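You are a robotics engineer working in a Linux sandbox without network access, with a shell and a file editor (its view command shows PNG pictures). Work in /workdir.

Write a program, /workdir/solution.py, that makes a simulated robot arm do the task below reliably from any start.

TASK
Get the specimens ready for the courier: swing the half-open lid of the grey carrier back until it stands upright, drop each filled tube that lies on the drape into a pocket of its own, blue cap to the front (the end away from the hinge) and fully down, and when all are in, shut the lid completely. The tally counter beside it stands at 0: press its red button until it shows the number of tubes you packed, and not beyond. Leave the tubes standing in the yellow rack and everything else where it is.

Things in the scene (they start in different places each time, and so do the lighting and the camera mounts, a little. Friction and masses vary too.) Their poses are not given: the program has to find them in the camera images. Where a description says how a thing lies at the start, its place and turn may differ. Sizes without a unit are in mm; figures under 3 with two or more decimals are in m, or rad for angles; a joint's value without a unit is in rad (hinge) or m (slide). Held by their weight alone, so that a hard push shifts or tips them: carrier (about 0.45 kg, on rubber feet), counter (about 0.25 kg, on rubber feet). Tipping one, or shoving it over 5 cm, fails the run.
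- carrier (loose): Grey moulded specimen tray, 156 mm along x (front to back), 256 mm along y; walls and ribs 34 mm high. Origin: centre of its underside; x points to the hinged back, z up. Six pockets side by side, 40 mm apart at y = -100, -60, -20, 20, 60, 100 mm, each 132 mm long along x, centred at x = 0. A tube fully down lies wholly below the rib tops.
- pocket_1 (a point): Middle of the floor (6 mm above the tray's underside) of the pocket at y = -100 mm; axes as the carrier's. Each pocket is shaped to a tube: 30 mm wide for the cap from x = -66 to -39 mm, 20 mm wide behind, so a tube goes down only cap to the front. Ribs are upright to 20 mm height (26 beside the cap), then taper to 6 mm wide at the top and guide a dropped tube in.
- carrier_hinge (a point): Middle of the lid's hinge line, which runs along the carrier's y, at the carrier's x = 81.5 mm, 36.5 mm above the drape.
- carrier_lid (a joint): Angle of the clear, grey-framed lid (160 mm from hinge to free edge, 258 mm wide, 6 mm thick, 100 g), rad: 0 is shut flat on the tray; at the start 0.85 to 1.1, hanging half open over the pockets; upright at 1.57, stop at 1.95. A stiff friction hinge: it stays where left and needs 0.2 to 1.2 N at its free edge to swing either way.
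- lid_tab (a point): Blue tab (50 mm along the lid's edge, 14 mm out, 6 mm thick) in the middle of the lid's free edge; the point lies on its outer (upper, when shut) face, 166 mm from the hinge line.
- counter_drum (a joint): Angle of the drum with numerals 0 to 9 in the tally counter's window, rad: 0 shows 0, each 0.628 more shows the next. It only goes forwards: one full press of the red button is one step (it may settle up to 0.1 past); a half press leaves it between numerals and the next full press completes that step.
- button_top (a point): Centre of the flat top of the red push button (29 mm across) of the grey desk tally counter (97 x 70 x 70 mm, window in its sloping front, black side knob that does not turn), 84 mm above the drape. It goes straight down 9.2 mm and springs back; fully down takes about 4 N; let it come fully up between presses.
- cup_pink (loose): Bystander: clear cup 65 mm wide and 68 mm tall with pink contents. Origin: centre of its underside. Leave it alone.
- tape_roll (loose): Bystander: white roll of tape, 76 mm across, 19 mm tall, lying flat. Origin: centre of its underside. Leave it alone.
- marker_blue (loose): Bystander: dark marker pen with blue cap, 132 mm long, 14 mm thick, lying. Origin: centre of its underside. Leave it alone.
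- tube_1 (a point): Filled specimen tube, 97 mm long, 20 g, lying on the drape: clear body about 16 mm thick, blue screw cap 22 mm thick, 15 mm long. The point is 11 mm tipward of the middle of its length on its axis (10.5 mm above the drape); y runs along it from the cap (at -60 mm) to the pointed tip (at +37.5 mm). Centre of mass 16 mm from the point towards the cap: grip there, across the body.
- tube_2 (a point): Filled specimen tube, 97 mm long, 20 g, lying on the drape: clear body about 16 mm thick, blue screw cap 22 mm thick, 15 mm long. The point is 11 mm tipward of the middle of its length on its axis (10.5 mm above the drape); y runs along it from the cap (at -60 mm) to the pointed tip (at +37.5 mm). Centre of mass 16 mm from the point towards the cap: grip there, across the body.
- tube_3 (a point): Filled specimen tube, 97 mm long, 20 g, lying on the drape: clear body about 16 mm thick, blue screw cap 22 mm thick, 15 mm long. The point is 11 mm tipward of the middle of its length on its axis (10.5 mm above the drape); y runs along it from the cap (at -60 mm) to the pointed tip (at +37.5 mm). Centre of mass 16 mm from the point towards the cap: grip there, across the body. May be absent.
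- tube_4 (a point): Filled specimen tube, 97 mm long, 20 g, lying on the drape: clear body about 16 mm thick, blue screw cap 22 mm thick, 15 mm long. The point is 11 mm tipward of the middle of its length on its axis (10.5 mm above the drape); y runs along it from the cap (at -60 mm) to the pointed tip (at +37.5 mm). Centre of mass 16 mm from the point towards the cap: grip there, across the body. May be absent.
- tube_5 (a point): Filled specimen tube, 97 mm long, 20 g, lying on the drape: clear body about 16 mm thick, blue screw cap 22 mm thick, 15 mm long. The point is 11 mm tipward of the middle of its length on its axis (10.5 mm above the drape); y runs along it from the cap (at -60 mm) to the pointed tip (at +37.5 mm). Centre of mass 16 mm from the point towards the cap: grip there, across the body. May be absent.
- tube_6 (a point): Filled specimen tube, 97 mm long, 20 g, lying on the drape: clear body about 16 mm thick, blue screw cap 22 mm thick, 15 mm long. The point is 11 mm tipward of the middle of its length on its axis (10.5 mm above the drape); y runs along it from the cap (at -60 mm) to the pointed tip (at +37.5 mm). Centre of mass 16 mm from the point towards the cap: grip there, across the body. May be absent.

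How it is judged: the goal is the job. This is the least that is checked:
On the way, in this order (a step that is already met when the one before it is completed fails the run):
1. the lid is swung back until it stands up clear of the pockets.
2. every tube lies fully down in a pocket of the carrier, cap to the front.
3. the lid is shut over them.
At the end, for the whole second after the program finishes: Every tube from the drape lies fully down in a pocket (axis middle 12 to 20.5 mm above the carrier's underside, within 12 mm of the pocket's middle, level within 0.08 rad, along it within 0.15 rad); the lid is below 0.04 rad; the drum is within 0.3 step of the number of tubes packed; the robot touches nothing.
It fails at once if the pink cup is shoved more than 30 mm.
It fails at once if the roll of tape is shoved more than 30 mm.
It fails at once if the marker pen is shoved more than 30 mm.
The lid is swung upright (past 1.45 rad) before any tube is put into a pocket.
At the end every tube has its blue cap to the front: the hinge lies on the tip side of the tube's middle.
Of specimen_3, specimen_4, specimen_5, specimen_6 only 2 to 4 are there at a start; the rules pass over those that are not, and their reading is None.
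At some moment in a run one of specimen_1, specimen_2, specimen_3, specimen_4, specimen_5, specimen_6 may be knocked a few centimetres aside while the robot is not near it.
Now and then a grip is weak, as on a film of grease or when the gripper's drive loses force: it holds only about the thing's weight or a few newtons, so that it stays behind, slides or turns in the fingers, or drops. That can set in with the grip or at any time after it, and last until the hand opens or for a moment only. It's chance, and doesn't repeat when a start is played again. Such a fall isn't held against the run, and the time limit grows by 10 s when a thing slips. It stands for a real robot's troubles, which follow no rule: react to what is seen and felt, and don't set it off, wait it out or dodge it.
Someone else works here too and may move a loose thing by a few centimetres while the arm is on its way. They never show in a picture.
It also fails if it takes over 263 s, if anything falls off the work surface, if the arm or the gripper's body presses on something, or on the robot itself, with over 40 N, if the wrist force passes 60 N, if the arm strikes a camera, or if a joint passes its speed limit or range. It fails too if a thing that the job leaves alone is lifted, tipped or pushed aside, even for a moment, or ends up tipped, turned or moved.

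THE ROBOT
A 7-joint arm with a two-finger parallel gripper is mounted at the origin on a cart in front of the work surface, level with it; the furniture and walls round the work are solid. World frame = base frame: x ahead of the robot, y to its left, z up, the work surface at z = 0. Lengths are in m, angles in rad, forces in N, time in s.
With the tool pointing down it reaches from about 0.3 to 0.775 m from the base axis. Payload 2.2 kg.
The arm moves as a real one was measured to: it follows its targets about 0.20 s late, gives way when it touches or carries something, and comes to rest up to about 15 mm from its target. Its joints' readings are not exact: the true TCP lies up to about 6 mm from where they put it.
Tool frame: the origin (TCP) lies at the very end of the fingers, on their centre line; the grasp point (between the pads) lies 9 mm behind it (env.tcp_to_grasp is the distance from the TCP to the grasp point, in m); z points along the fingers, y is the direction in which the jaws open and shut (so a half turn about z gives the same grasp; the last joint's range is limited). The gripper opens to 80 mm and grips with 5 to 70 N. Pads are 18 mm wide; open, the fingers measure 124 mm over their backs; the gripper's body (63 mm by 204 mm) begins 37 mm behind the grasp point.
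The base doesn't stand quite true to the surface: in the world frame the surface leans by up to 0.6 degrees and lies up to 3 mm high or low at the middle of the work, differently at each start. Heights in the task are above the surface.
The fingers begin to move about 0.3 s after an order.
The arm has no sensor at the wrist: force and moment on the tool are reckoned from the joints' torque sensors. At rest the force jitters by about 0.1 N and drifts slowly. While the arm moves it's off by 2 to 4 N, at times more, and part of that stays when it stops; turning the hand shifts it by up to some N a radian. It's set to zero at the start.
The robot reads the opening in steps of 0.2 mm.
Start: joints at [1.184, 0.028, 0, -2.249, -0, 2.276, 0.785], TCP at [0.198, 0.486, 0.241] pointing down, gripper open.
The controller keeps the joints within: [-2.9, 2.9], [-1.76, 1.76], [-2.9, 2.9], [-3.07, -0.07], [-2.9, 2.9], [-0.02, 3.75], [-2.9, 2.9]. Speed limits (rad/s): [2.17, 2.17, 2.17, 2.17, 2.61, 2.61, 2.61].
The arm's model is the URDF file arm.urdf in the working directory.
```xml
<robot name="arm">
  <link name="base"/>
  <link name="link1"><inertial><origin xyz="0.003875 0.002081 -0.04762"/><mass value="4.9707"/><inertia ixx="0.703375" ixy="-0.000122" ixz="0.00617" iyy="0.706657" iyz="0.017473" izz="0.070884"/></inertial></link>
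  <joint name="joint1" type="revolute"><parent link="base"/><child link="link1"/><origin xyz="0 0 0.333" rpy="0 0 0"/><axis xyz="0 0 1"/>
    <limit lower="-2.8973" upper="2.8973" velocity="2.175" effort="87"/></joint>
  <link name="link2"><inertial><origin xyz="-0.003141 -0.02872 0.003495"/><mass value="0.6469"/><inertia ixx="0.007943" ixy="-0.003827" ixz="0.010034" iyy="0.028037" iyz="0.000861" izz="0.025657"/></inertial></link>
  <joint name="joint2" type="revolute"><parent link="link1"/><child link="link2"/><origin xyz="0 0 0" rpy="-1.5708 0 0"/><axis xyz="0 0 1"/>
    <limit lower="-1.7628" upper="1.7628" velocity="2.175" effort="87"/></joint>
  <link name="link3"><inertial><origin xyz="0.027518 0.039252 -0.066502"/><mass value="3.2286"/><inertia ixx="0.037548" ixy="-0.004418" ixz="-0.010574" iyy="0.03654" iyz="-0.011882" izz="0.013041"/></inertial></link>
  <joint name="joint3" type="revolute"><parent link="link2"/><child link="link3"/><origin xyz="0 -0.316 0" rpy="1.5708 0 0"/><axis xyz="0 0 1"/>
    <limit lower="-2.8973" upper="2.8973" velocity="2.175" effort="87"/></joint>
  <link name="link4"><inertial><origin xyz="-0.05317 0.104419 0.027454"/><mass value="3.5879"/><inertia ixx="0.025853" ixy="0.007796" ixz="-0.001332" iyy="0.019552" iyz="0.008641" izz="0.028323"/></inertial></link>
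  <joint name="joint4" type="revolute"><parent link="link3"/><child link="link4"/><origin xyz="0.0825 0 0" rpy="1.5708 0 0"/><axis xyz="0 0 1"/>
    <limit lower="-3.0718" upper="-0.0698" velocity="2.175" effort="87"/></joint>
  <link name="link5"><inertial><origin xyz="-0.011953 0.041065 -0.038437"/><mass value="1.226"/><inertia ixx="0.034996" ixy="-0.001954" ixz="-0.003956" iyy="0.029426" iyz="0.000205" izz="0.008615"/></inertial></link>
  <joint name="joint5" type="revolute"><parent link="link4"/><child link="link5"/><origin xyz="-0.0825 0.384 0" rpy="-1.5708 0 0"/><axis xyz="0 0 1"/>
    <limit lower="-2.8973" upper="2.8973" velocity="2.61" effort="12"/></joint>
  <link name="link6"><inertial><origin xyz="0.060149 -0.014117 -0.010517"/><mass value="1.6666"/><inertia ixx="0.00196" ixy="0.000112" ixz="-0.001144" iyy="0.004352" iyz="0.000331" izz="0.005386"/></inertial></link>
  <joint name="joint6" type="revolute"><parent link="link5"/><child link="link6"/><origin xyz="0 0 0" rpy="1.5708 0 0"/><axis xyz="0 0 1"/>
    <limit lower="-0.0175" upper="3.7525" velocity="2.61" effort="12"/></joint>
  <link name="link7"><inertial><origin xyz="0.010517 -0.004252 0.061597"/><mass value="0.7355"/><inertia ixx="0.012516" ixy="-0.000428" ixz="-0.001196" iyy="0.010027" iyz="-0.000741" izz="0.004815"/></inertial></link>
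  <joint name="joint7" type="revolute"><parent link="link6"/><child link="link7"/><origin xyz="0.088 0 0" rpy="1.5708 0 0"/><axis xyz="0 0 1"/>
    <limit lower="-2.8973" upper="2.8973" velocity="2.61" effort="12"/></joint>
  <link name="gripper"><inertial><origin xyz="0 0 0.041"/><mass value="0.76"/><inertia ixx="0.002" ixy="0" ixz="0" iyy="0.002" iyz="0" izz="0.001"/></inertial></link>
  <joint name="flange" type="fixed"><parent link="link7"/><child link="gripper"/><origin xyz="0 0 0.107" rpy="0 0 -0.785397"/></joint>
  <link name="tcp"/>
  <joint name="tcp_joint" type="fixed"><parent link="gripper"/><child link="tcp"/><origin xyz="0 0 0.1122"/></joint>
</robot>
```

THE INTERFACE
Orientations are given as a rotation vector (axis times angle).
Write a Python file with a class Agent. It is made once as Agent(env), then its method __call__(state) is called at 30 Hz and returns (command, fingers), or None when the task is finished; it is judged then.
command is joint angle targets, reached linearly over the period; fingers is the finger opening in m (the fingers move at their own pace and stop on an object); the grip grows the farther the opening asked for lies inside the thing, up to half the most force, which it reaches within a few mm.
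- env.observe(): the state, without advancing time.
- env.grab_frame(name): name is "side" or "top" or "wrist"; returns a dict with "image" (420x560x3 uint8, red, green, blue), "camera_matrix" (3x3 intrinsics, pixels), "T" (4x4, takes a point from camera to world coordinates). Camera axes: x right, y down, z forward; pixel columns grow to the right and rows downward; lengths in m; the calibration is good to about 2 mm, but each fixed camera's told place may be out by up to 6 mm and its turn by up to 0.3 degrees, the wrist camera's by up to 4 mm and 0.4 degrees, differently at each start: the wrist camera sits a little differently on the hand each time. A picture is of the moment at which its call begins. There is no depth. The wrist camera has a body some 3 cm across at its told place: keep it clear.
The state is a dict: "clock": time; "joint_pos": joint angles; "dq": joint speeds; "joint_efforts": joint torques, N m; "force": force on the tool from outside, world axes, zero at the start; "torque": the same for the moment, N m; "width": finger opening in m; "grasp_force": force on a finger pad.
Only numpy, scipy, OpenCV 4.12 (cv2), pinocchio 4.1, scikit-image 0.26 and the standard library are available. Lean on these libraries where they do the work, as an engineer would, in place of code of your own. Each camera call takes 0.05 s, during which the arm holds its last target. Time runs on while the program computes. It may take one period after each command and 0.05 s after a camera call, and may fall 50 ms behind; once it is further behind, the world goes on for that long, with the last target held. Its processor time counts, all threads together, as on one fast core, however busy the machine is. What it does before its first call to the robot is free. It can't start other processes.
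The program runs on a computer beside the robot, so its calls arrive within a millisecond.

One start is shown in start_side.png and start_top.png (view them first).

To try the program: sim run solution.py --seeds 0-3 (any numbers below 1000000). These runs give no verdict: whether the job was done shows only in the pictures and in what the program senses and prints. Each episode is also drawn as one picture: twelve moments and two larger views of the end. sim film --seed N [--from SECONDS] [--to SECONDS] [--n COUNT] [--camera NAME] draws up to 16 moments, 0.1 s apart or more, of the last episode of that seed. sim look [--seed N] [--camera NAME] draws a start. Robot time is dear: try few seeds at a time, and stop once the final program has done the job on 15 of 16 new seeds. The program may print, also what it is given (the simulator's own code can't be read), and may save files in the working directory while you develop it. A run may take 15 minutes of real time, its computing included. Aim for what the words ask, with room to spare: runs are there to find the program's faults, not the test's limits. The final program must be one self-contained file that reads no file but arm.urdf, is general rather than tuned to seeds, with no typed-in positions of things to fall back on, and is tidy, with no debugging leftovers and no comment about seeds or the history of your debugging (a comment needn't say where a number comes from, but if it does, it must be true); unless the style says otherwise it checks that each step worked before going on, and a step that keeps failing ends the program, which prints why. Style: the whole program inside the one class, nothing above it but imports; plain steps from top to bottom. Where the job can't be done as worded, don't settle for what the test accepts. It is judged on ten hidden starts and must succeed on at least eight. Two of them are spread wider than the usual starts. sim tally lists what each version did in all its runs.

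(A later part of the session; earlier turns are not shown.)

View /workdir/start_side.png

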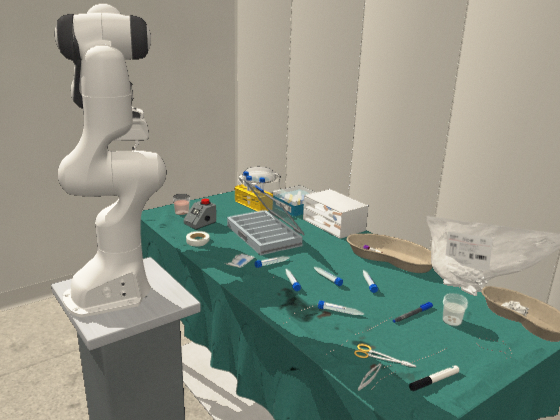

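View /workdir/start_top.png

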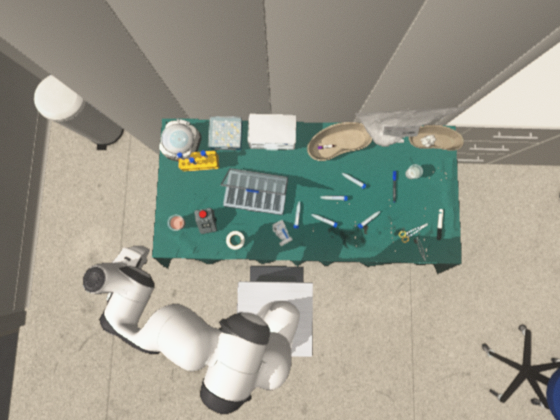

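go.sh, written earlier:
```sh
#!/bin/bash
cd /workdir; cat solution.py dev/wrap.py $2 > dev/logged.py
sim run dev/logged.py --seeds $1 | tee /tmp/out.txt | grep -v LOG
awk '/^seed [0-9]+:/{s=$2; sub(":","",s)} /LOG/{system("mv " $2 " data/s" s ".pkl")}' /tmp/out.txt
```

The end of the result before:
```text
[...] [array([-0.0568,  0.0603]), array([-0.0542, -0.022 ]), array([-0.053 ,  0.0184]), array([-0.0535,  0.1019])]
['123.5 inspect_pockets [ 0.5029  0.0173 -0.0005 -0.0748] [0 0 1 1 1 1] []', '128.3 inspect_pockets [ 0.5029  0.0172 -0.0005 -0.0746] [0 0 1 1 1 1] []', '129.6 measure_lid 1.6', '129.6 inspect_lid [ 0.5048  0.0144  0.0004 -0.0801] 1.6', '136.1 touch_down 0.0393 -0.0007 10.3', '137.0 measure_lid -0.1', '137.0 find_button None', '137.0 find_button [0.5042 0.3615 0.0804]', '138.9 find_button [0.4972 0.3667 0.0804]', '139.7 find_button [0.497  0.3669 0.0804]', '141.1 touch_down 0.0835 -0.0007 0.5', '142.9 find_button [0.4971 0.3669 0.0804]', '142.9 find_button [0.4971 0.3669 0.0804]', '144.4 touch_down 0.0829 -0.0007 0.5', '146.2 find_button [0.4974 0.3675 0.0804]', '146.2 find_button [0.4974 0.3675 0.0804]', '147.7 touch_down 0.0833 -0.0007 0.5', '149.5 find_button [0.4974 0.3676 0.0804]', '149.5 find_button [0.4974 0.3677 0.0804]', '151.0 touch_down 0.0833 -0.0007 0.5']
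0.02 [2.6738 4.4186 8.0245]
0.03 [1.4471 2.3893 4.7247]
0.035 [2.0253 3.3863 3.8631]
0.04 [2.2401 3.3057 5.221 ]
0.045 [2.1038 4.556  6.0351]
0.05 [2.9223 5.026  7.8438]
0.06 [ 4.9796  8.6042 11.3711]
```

```bash
cd /workdir; python3 - <<'E'
exec(open('dev/ed.py').read())
rep('''normals, rims = np.array([np.cos(angles), np.sin(angles)]), self.cap_rims()
''','''normals = np.array([np.cos(angles), np.sin(angles)])
        rims = 0.975 * self.cap_rims()  # the ribbed, rounded cap looks a little smaller than its full size
''')
rep('< [0.028, 0.009, 0.011]','< [0.030, 0.009, 0.011]')
rep('lid > 0.15:','lid > 0.3:')
save()
E
cat > dev/resid.py <<'E'
from off import *
for s in sys.argv[1:]:
    F,L,N=load(s); print('seed',s,F[-1]['camera_shift']); tops=[]
    for f in F:
        v=replay(f)
        if f['by']=='look_for_tubes': tops=a.find_loose_tubes(v)
        if f['by']=='pick' and v['hand'][2]<.07:
            t=a.nearest(a.find_caps(v,a.carrier[2]+.011),v['hand'],.06); u=a.nearest(tops,t,.04) if t is not None else None
            if u is not None: print('  ',t[:2],((t[:2]-u[:2])*1e3).round(1))
E
python3 dev/resid.py 1 20 33
```

```text
seed 1 [0. 0. 0.]
   [ 0.647  -0.3405] [ 5.3 -8.7]
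   [ 0.5668 -0.2041] [ 6.7 -6.2]
   [ 0.5666 -0.2019] [ 6.4 -6.4]
   [ 0.5547 -0.0735] [ 4.3 -8.8]
   [ 0.3314 -0.1495] [  8.9 -14.9]
   [ 0.2972 -0.2247] [  7.9 -15.8]
   [ 0.3642 -0.3785] [ 3.7 -9.4]
   [ 0.4748 -0.3107] [ 12.9 -13.4]
seed 20 [0.0153 0.0075 0.    ]
   [ 0.5802 -0.2249] [-11.7  -5. ]
   [ 0.4484 -0.3227] [-11.   -4.8]
   [ 0.5451 -0.0159] [-7.9 -2.2]
   [ 0.2744 -0.3966] [-16.4  -1.9]
   [ 0.2823 -0.3989] [-9.2 -3.3]
seed 33 [ 0.0077 -0.0051  0.    ]
   [ 0.5427 -0.3728] [-7.2  0.7]
   [ 0.4125 -0.2502] [-4.9  0.1]
   [ 0.3179 -0.273 ] [-4.4  2.6]
   [ 0.4065 -0.2313] [-2.   0.7]
```

```bash
cd /workdir; python3 - <<'E'
import sys; sys.path.insert(0,'dev')
from off import *
it=[]
for s in (1,20,33):
    F,L,N=load(s); v=replay(F[0]); c=a.fit_carrier(v,a.search_carrier(v,np.zeros(4),.775,.8),[0,1,3]); print(c,[f for f in F if f['by']=='look_for_tubes'][0]['carrier'],N[2])
    xs,ys=np.arange(-.12,.12,.0007),np.arange(-.2,.2,.0007); P=a.project(v,a.to_world(c,np.stack(np.broadcast_arrays(xs[:,None],ys,.034),-1))).astype(np.float32)
    for im in (cv2.remap(F[0]['image'],P,None,1),np.dstack([np.uint8(255*cv2.remap(v['drape'],P,None,1))]*3)):
        for y in (-.128,.128): im[::3,int((y+.2)/.0007)]=(255,0,0)
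        for x in (-.078,.078): im[int((x+.12)/.0007),::3]=(255,0,0)
        it.append((s,im))
sheet(it[::2]+it[1::2],'/tmp/m.png',3)
E
```

View /tmp/m.png

```text
[0.5096 0.1434 0.     0.1331] [0.5259 0.1328 0.0018 0.1389] 4.7 inspect_lid [0.5282 0.1308 0.0044 0.1369] 0.93
[0.4738 0.1782 0.     0.0069] [0.4857 0.1869 0.0026 0.0114] 4.3 inspect_lid [0.4892 0.1855 0.0056 0.0093] 0.93
[ 0.4966  0.0201  0.     -0.0778] [ 0.5028  0.0171 -0.0007 -0.0746] 3.8 inspect_lid [ 0.5044  0.0146  0.002  -0.0769] 1.0
```

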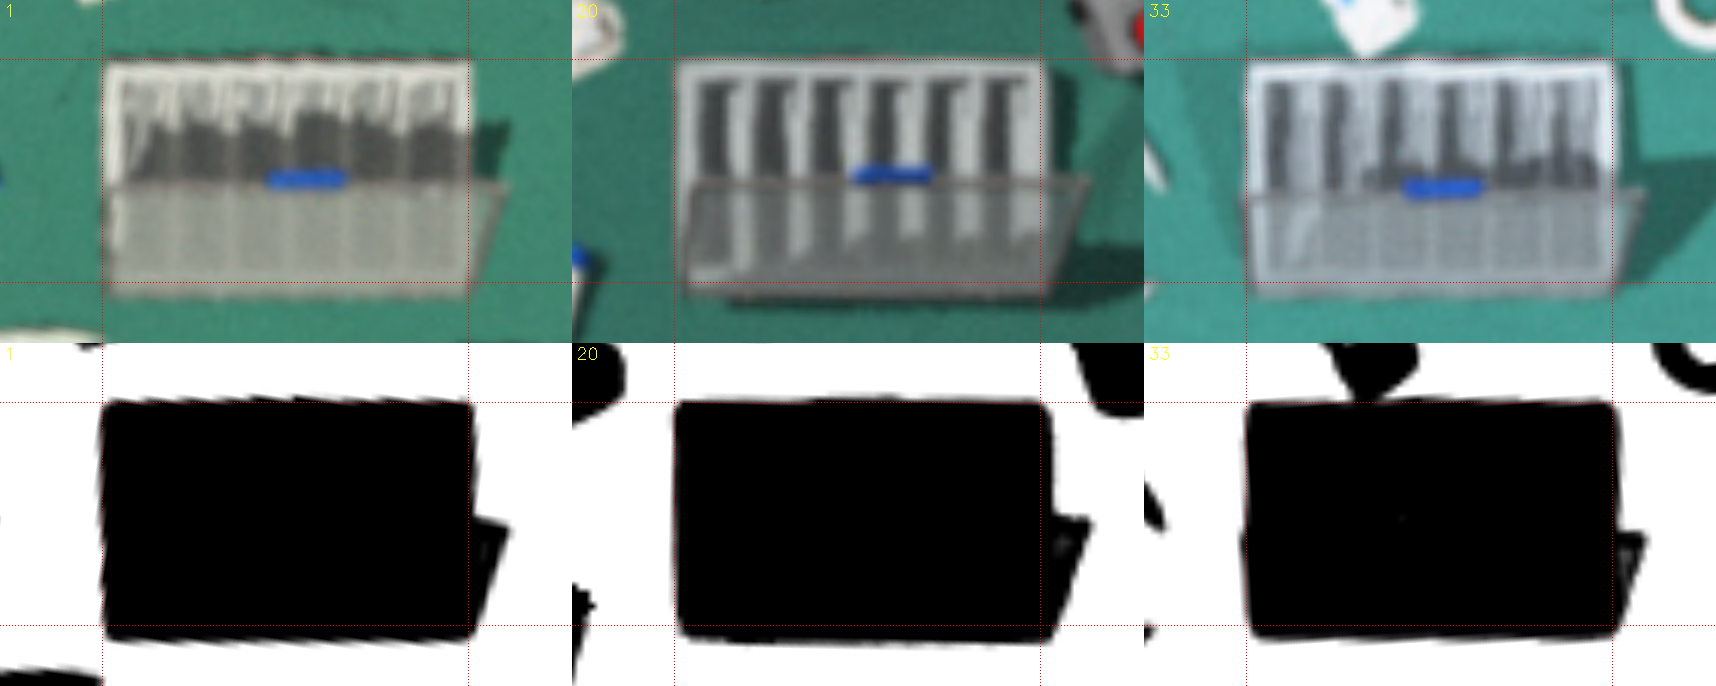

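```bash
cd /workdir; python3 - <<'E'
exec(open('dev/ed.py').read())
rep('''                pixels.append(self.project(view, line[rise.argmax()]))
''','''                inner, edge, outer = self.project(view, line[[0, rise.argmax(), -1]])
                pixels.append(edge - 0.7 * (outer - inner) / np.linalg.norm(outer - inner))  # blur widens it
''')
rep('np.linalg.norm(shift) < 0.022','np.linalg.norm(shift) < 0.027')
save()
E
time dev/go.sh 1,11,38
```

```text
seed 1: ran (176.12 s, 1.18 s of it while the program computed)
  peaks (forces smoothed over 0.04 s; joint_speed as a share of its limit): {'wrist_N': 11.67, 'joint_speed': 0.7}; upsets: ['specimen_4 knocked at 38.7 s']
  printed:
    Done: 6 tubes packed, lid shut, button pressed 6 times.
seed 11: ran (171.76 s, 1.39 s of it while the program computed)
  peaks (forces smoothed over 0.04 s; joint_speed as a share of its limit): {'wrist_N': 11.94, 'joint_speed': 0.7}; upsets: ['specimen_5 knocked at 23.9 s']
  printed:
    108 s, pack next tube: the tube is not held fit for a pocket.
    Done: 6 tubes packed, lid shut, button pressed 6 times.
seed 38: ran (236.16 s, 3.67 s of it while the program computed)
  peaks (forces smoothed over 0.04 s; joint_speed as a share of its limit): {'wrist_N': 11.3, 'joint_speed': 0.71}; upsets: ['specimen_1 was moved 34 mm at 6.8 s']
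  printed:
    18 s, the tube moved as the hand came down.
    26 s, clear behind lid: a tube lies where the hand has no room.
    80 s, the tube stayed behind.
    143 s, pack next tube: a finger landed on something beside the tube.
    166 s, pack next tube: a tube had to be fetched from behind the lid.
    Done: 6 tubes packed, lid shut, button pressed 6 times.
seed 1 drawn, picture: /workdir/pics/film_11_1.png
seed 11 drawn, picture: /workdir/pics/film_11_11.png
seed 38 drawn, picture: /workdir/pics/film_11_38.png
3 run

real	6m2.387s
user	0m0.039s
sys	0m0.028s
```

```bash
cd /workdir; python3 dev/show.py 11 90 125; python3 dev/show.py 38 0 45; cp /tmp/m.png /tmp/m2.png; cp /tmp/m3.png /tmp/m4.png;  python3 dev/show.py 38 130 200
```

View /tmp/m2.png

View /tmp/m.png

View /tmp/m3.png

```text
91.8 measure_held_cap [0.0447 0.0011 0.0047]
93.2 track_carrier True [ 0.6008  0.0041 -0.0025 -0.1376]
94.0 track_carrier True [ 0.6003  0.0043 -0.0025 -0.1376]
94.6 set_fingers 0.0319 0.0 [-0.0008 -0.0006 -0.0003 -0.0006]
96.6 inspect_pockets [ 0.6035  0.0031 -0.0025 -0.1371] [0 1 1 1 1 1] []
96.6 inspect_pockets [ 0.6035  0.0031 -0.0025 -0.138 ] [0 1 1 1 1 1] []
102.8 touch_down 0.0007 -0.002 5.0
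104.0 set_fingers 0.0159 34.6 [0.0009 0.0004 0.0002 0.0015]
113.1 set_fingers 0.04 0.0 [0.0007 0.0007 0.0001 0.0007]
115.7 inspect_pockets [ 0.6033  0.003  -0.0026 -0.1376] [0 1 1 1 1 1] []
122.6 touch_down 0.0004 -0.002 10.4
123.6 set_fingers 0.0161 34.9 [ 0.0004  0.0001 -0.     -0.    ]
0.0 measure_lid 1.07
3.7 measure_lid 1.07
3.7 inspect_lid [0.5174 0.1449 0.0027 0.0375] 1.07
28.9 measure_lid 1.07
28.9 inspect_lid [0.5175 0.1446 0.0024 0.0372] 1.07
34.6 measure_lid 1.65
34.6 inspect_lid [0.5175 0.144  0.0007 0.0371] 1.65
37.4 touch_down 0.0332 0.0 6.0
39.3 inspect_pockets [0.5137 0.1463 0.0008 0.0407] [0 0 0 0 0 0] []
130.5 set_fingers 0.0319 0.0 [-0.     -0.0004 -0.0004 -0.0008]
132.4 inspect_pockets [0.5144 0.1465 0.001  0.0404] [0 1 1 1 1 1] []
132.4 inspect_pockets [0.5145 0.1465 0.001  0.0399] [0 1 1 1 1 1] []
134.1 measure_lid 1.65
134.1 inspect_lid [0.5184 0.1441 0.0007 0.0374] 1.65
142.6 touch_down 0.0238 -0.0008 0.6
145.1 measure_lid 0.44
145.1 inspect_lid [0.5174 0.1446 0.0023 0.0371] 0.44
151.1 measure_lid 1.64
151.1 inspect_lid [0.5193 0.1441 0.0007 0.0377] 1.64
152.4 inspect_pockets [0.5137 0.1462 0.0008 0.0397] [0 1 1 1 1 1] []
154.0 measure_lid 1.65
154.0 inspect_lid [0.5178 0.1441 0.0008 0.0384] 1.65
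163.3 touch_down 0.003 -0.0008 6.3
164.7 set_fingers 0.0161 35.0 [ 0.      0.0002 -0.     -0.    ]
170.8 set_fingers 0.04 0.0 [ 0.0004  0.     -0.0004  0.0009]
174.0 measure_lid 0.44
174.0 inspect_lid [0.5176 0.1446 0.0023 0.0367] 0.44
180.1 measure_lid 1.64
180.1 inspect_lid [0.5189 0.1441 0.0008 0.0368] 1.64
181.3 inspect_pockets [0.5137 0.1462 0.0008 0.0393] [0 1 1 1 1 1] []
188.0 touch_down 0.0022 -0.0008 3.7
189.0 set_fingers 0.0161 35.0 [ 0.0003 -0.0001 -0.0002 -0.0002]
193.8 measure_held_cap [ 0.033  -0.0004  0.0098]
195.0 track_carrier True [0.5112 0.1474 0.0008 0.0393]
195.8 track_carrier True [0.5109 0.1474 0.0008 0.0393]
196.5 set_fingers 0.0319 0.0 [-0.     -0.0001 -0.      0.0006]
198.5 inspect_pockets [0.5143 0.1465 0.0009 0.0406] [1 1 1 1 1 1] []
198.5 inspect_pockets [0.5144 0.1465 0.0009 0.0413] [1 1 1 1 1 1] []
```

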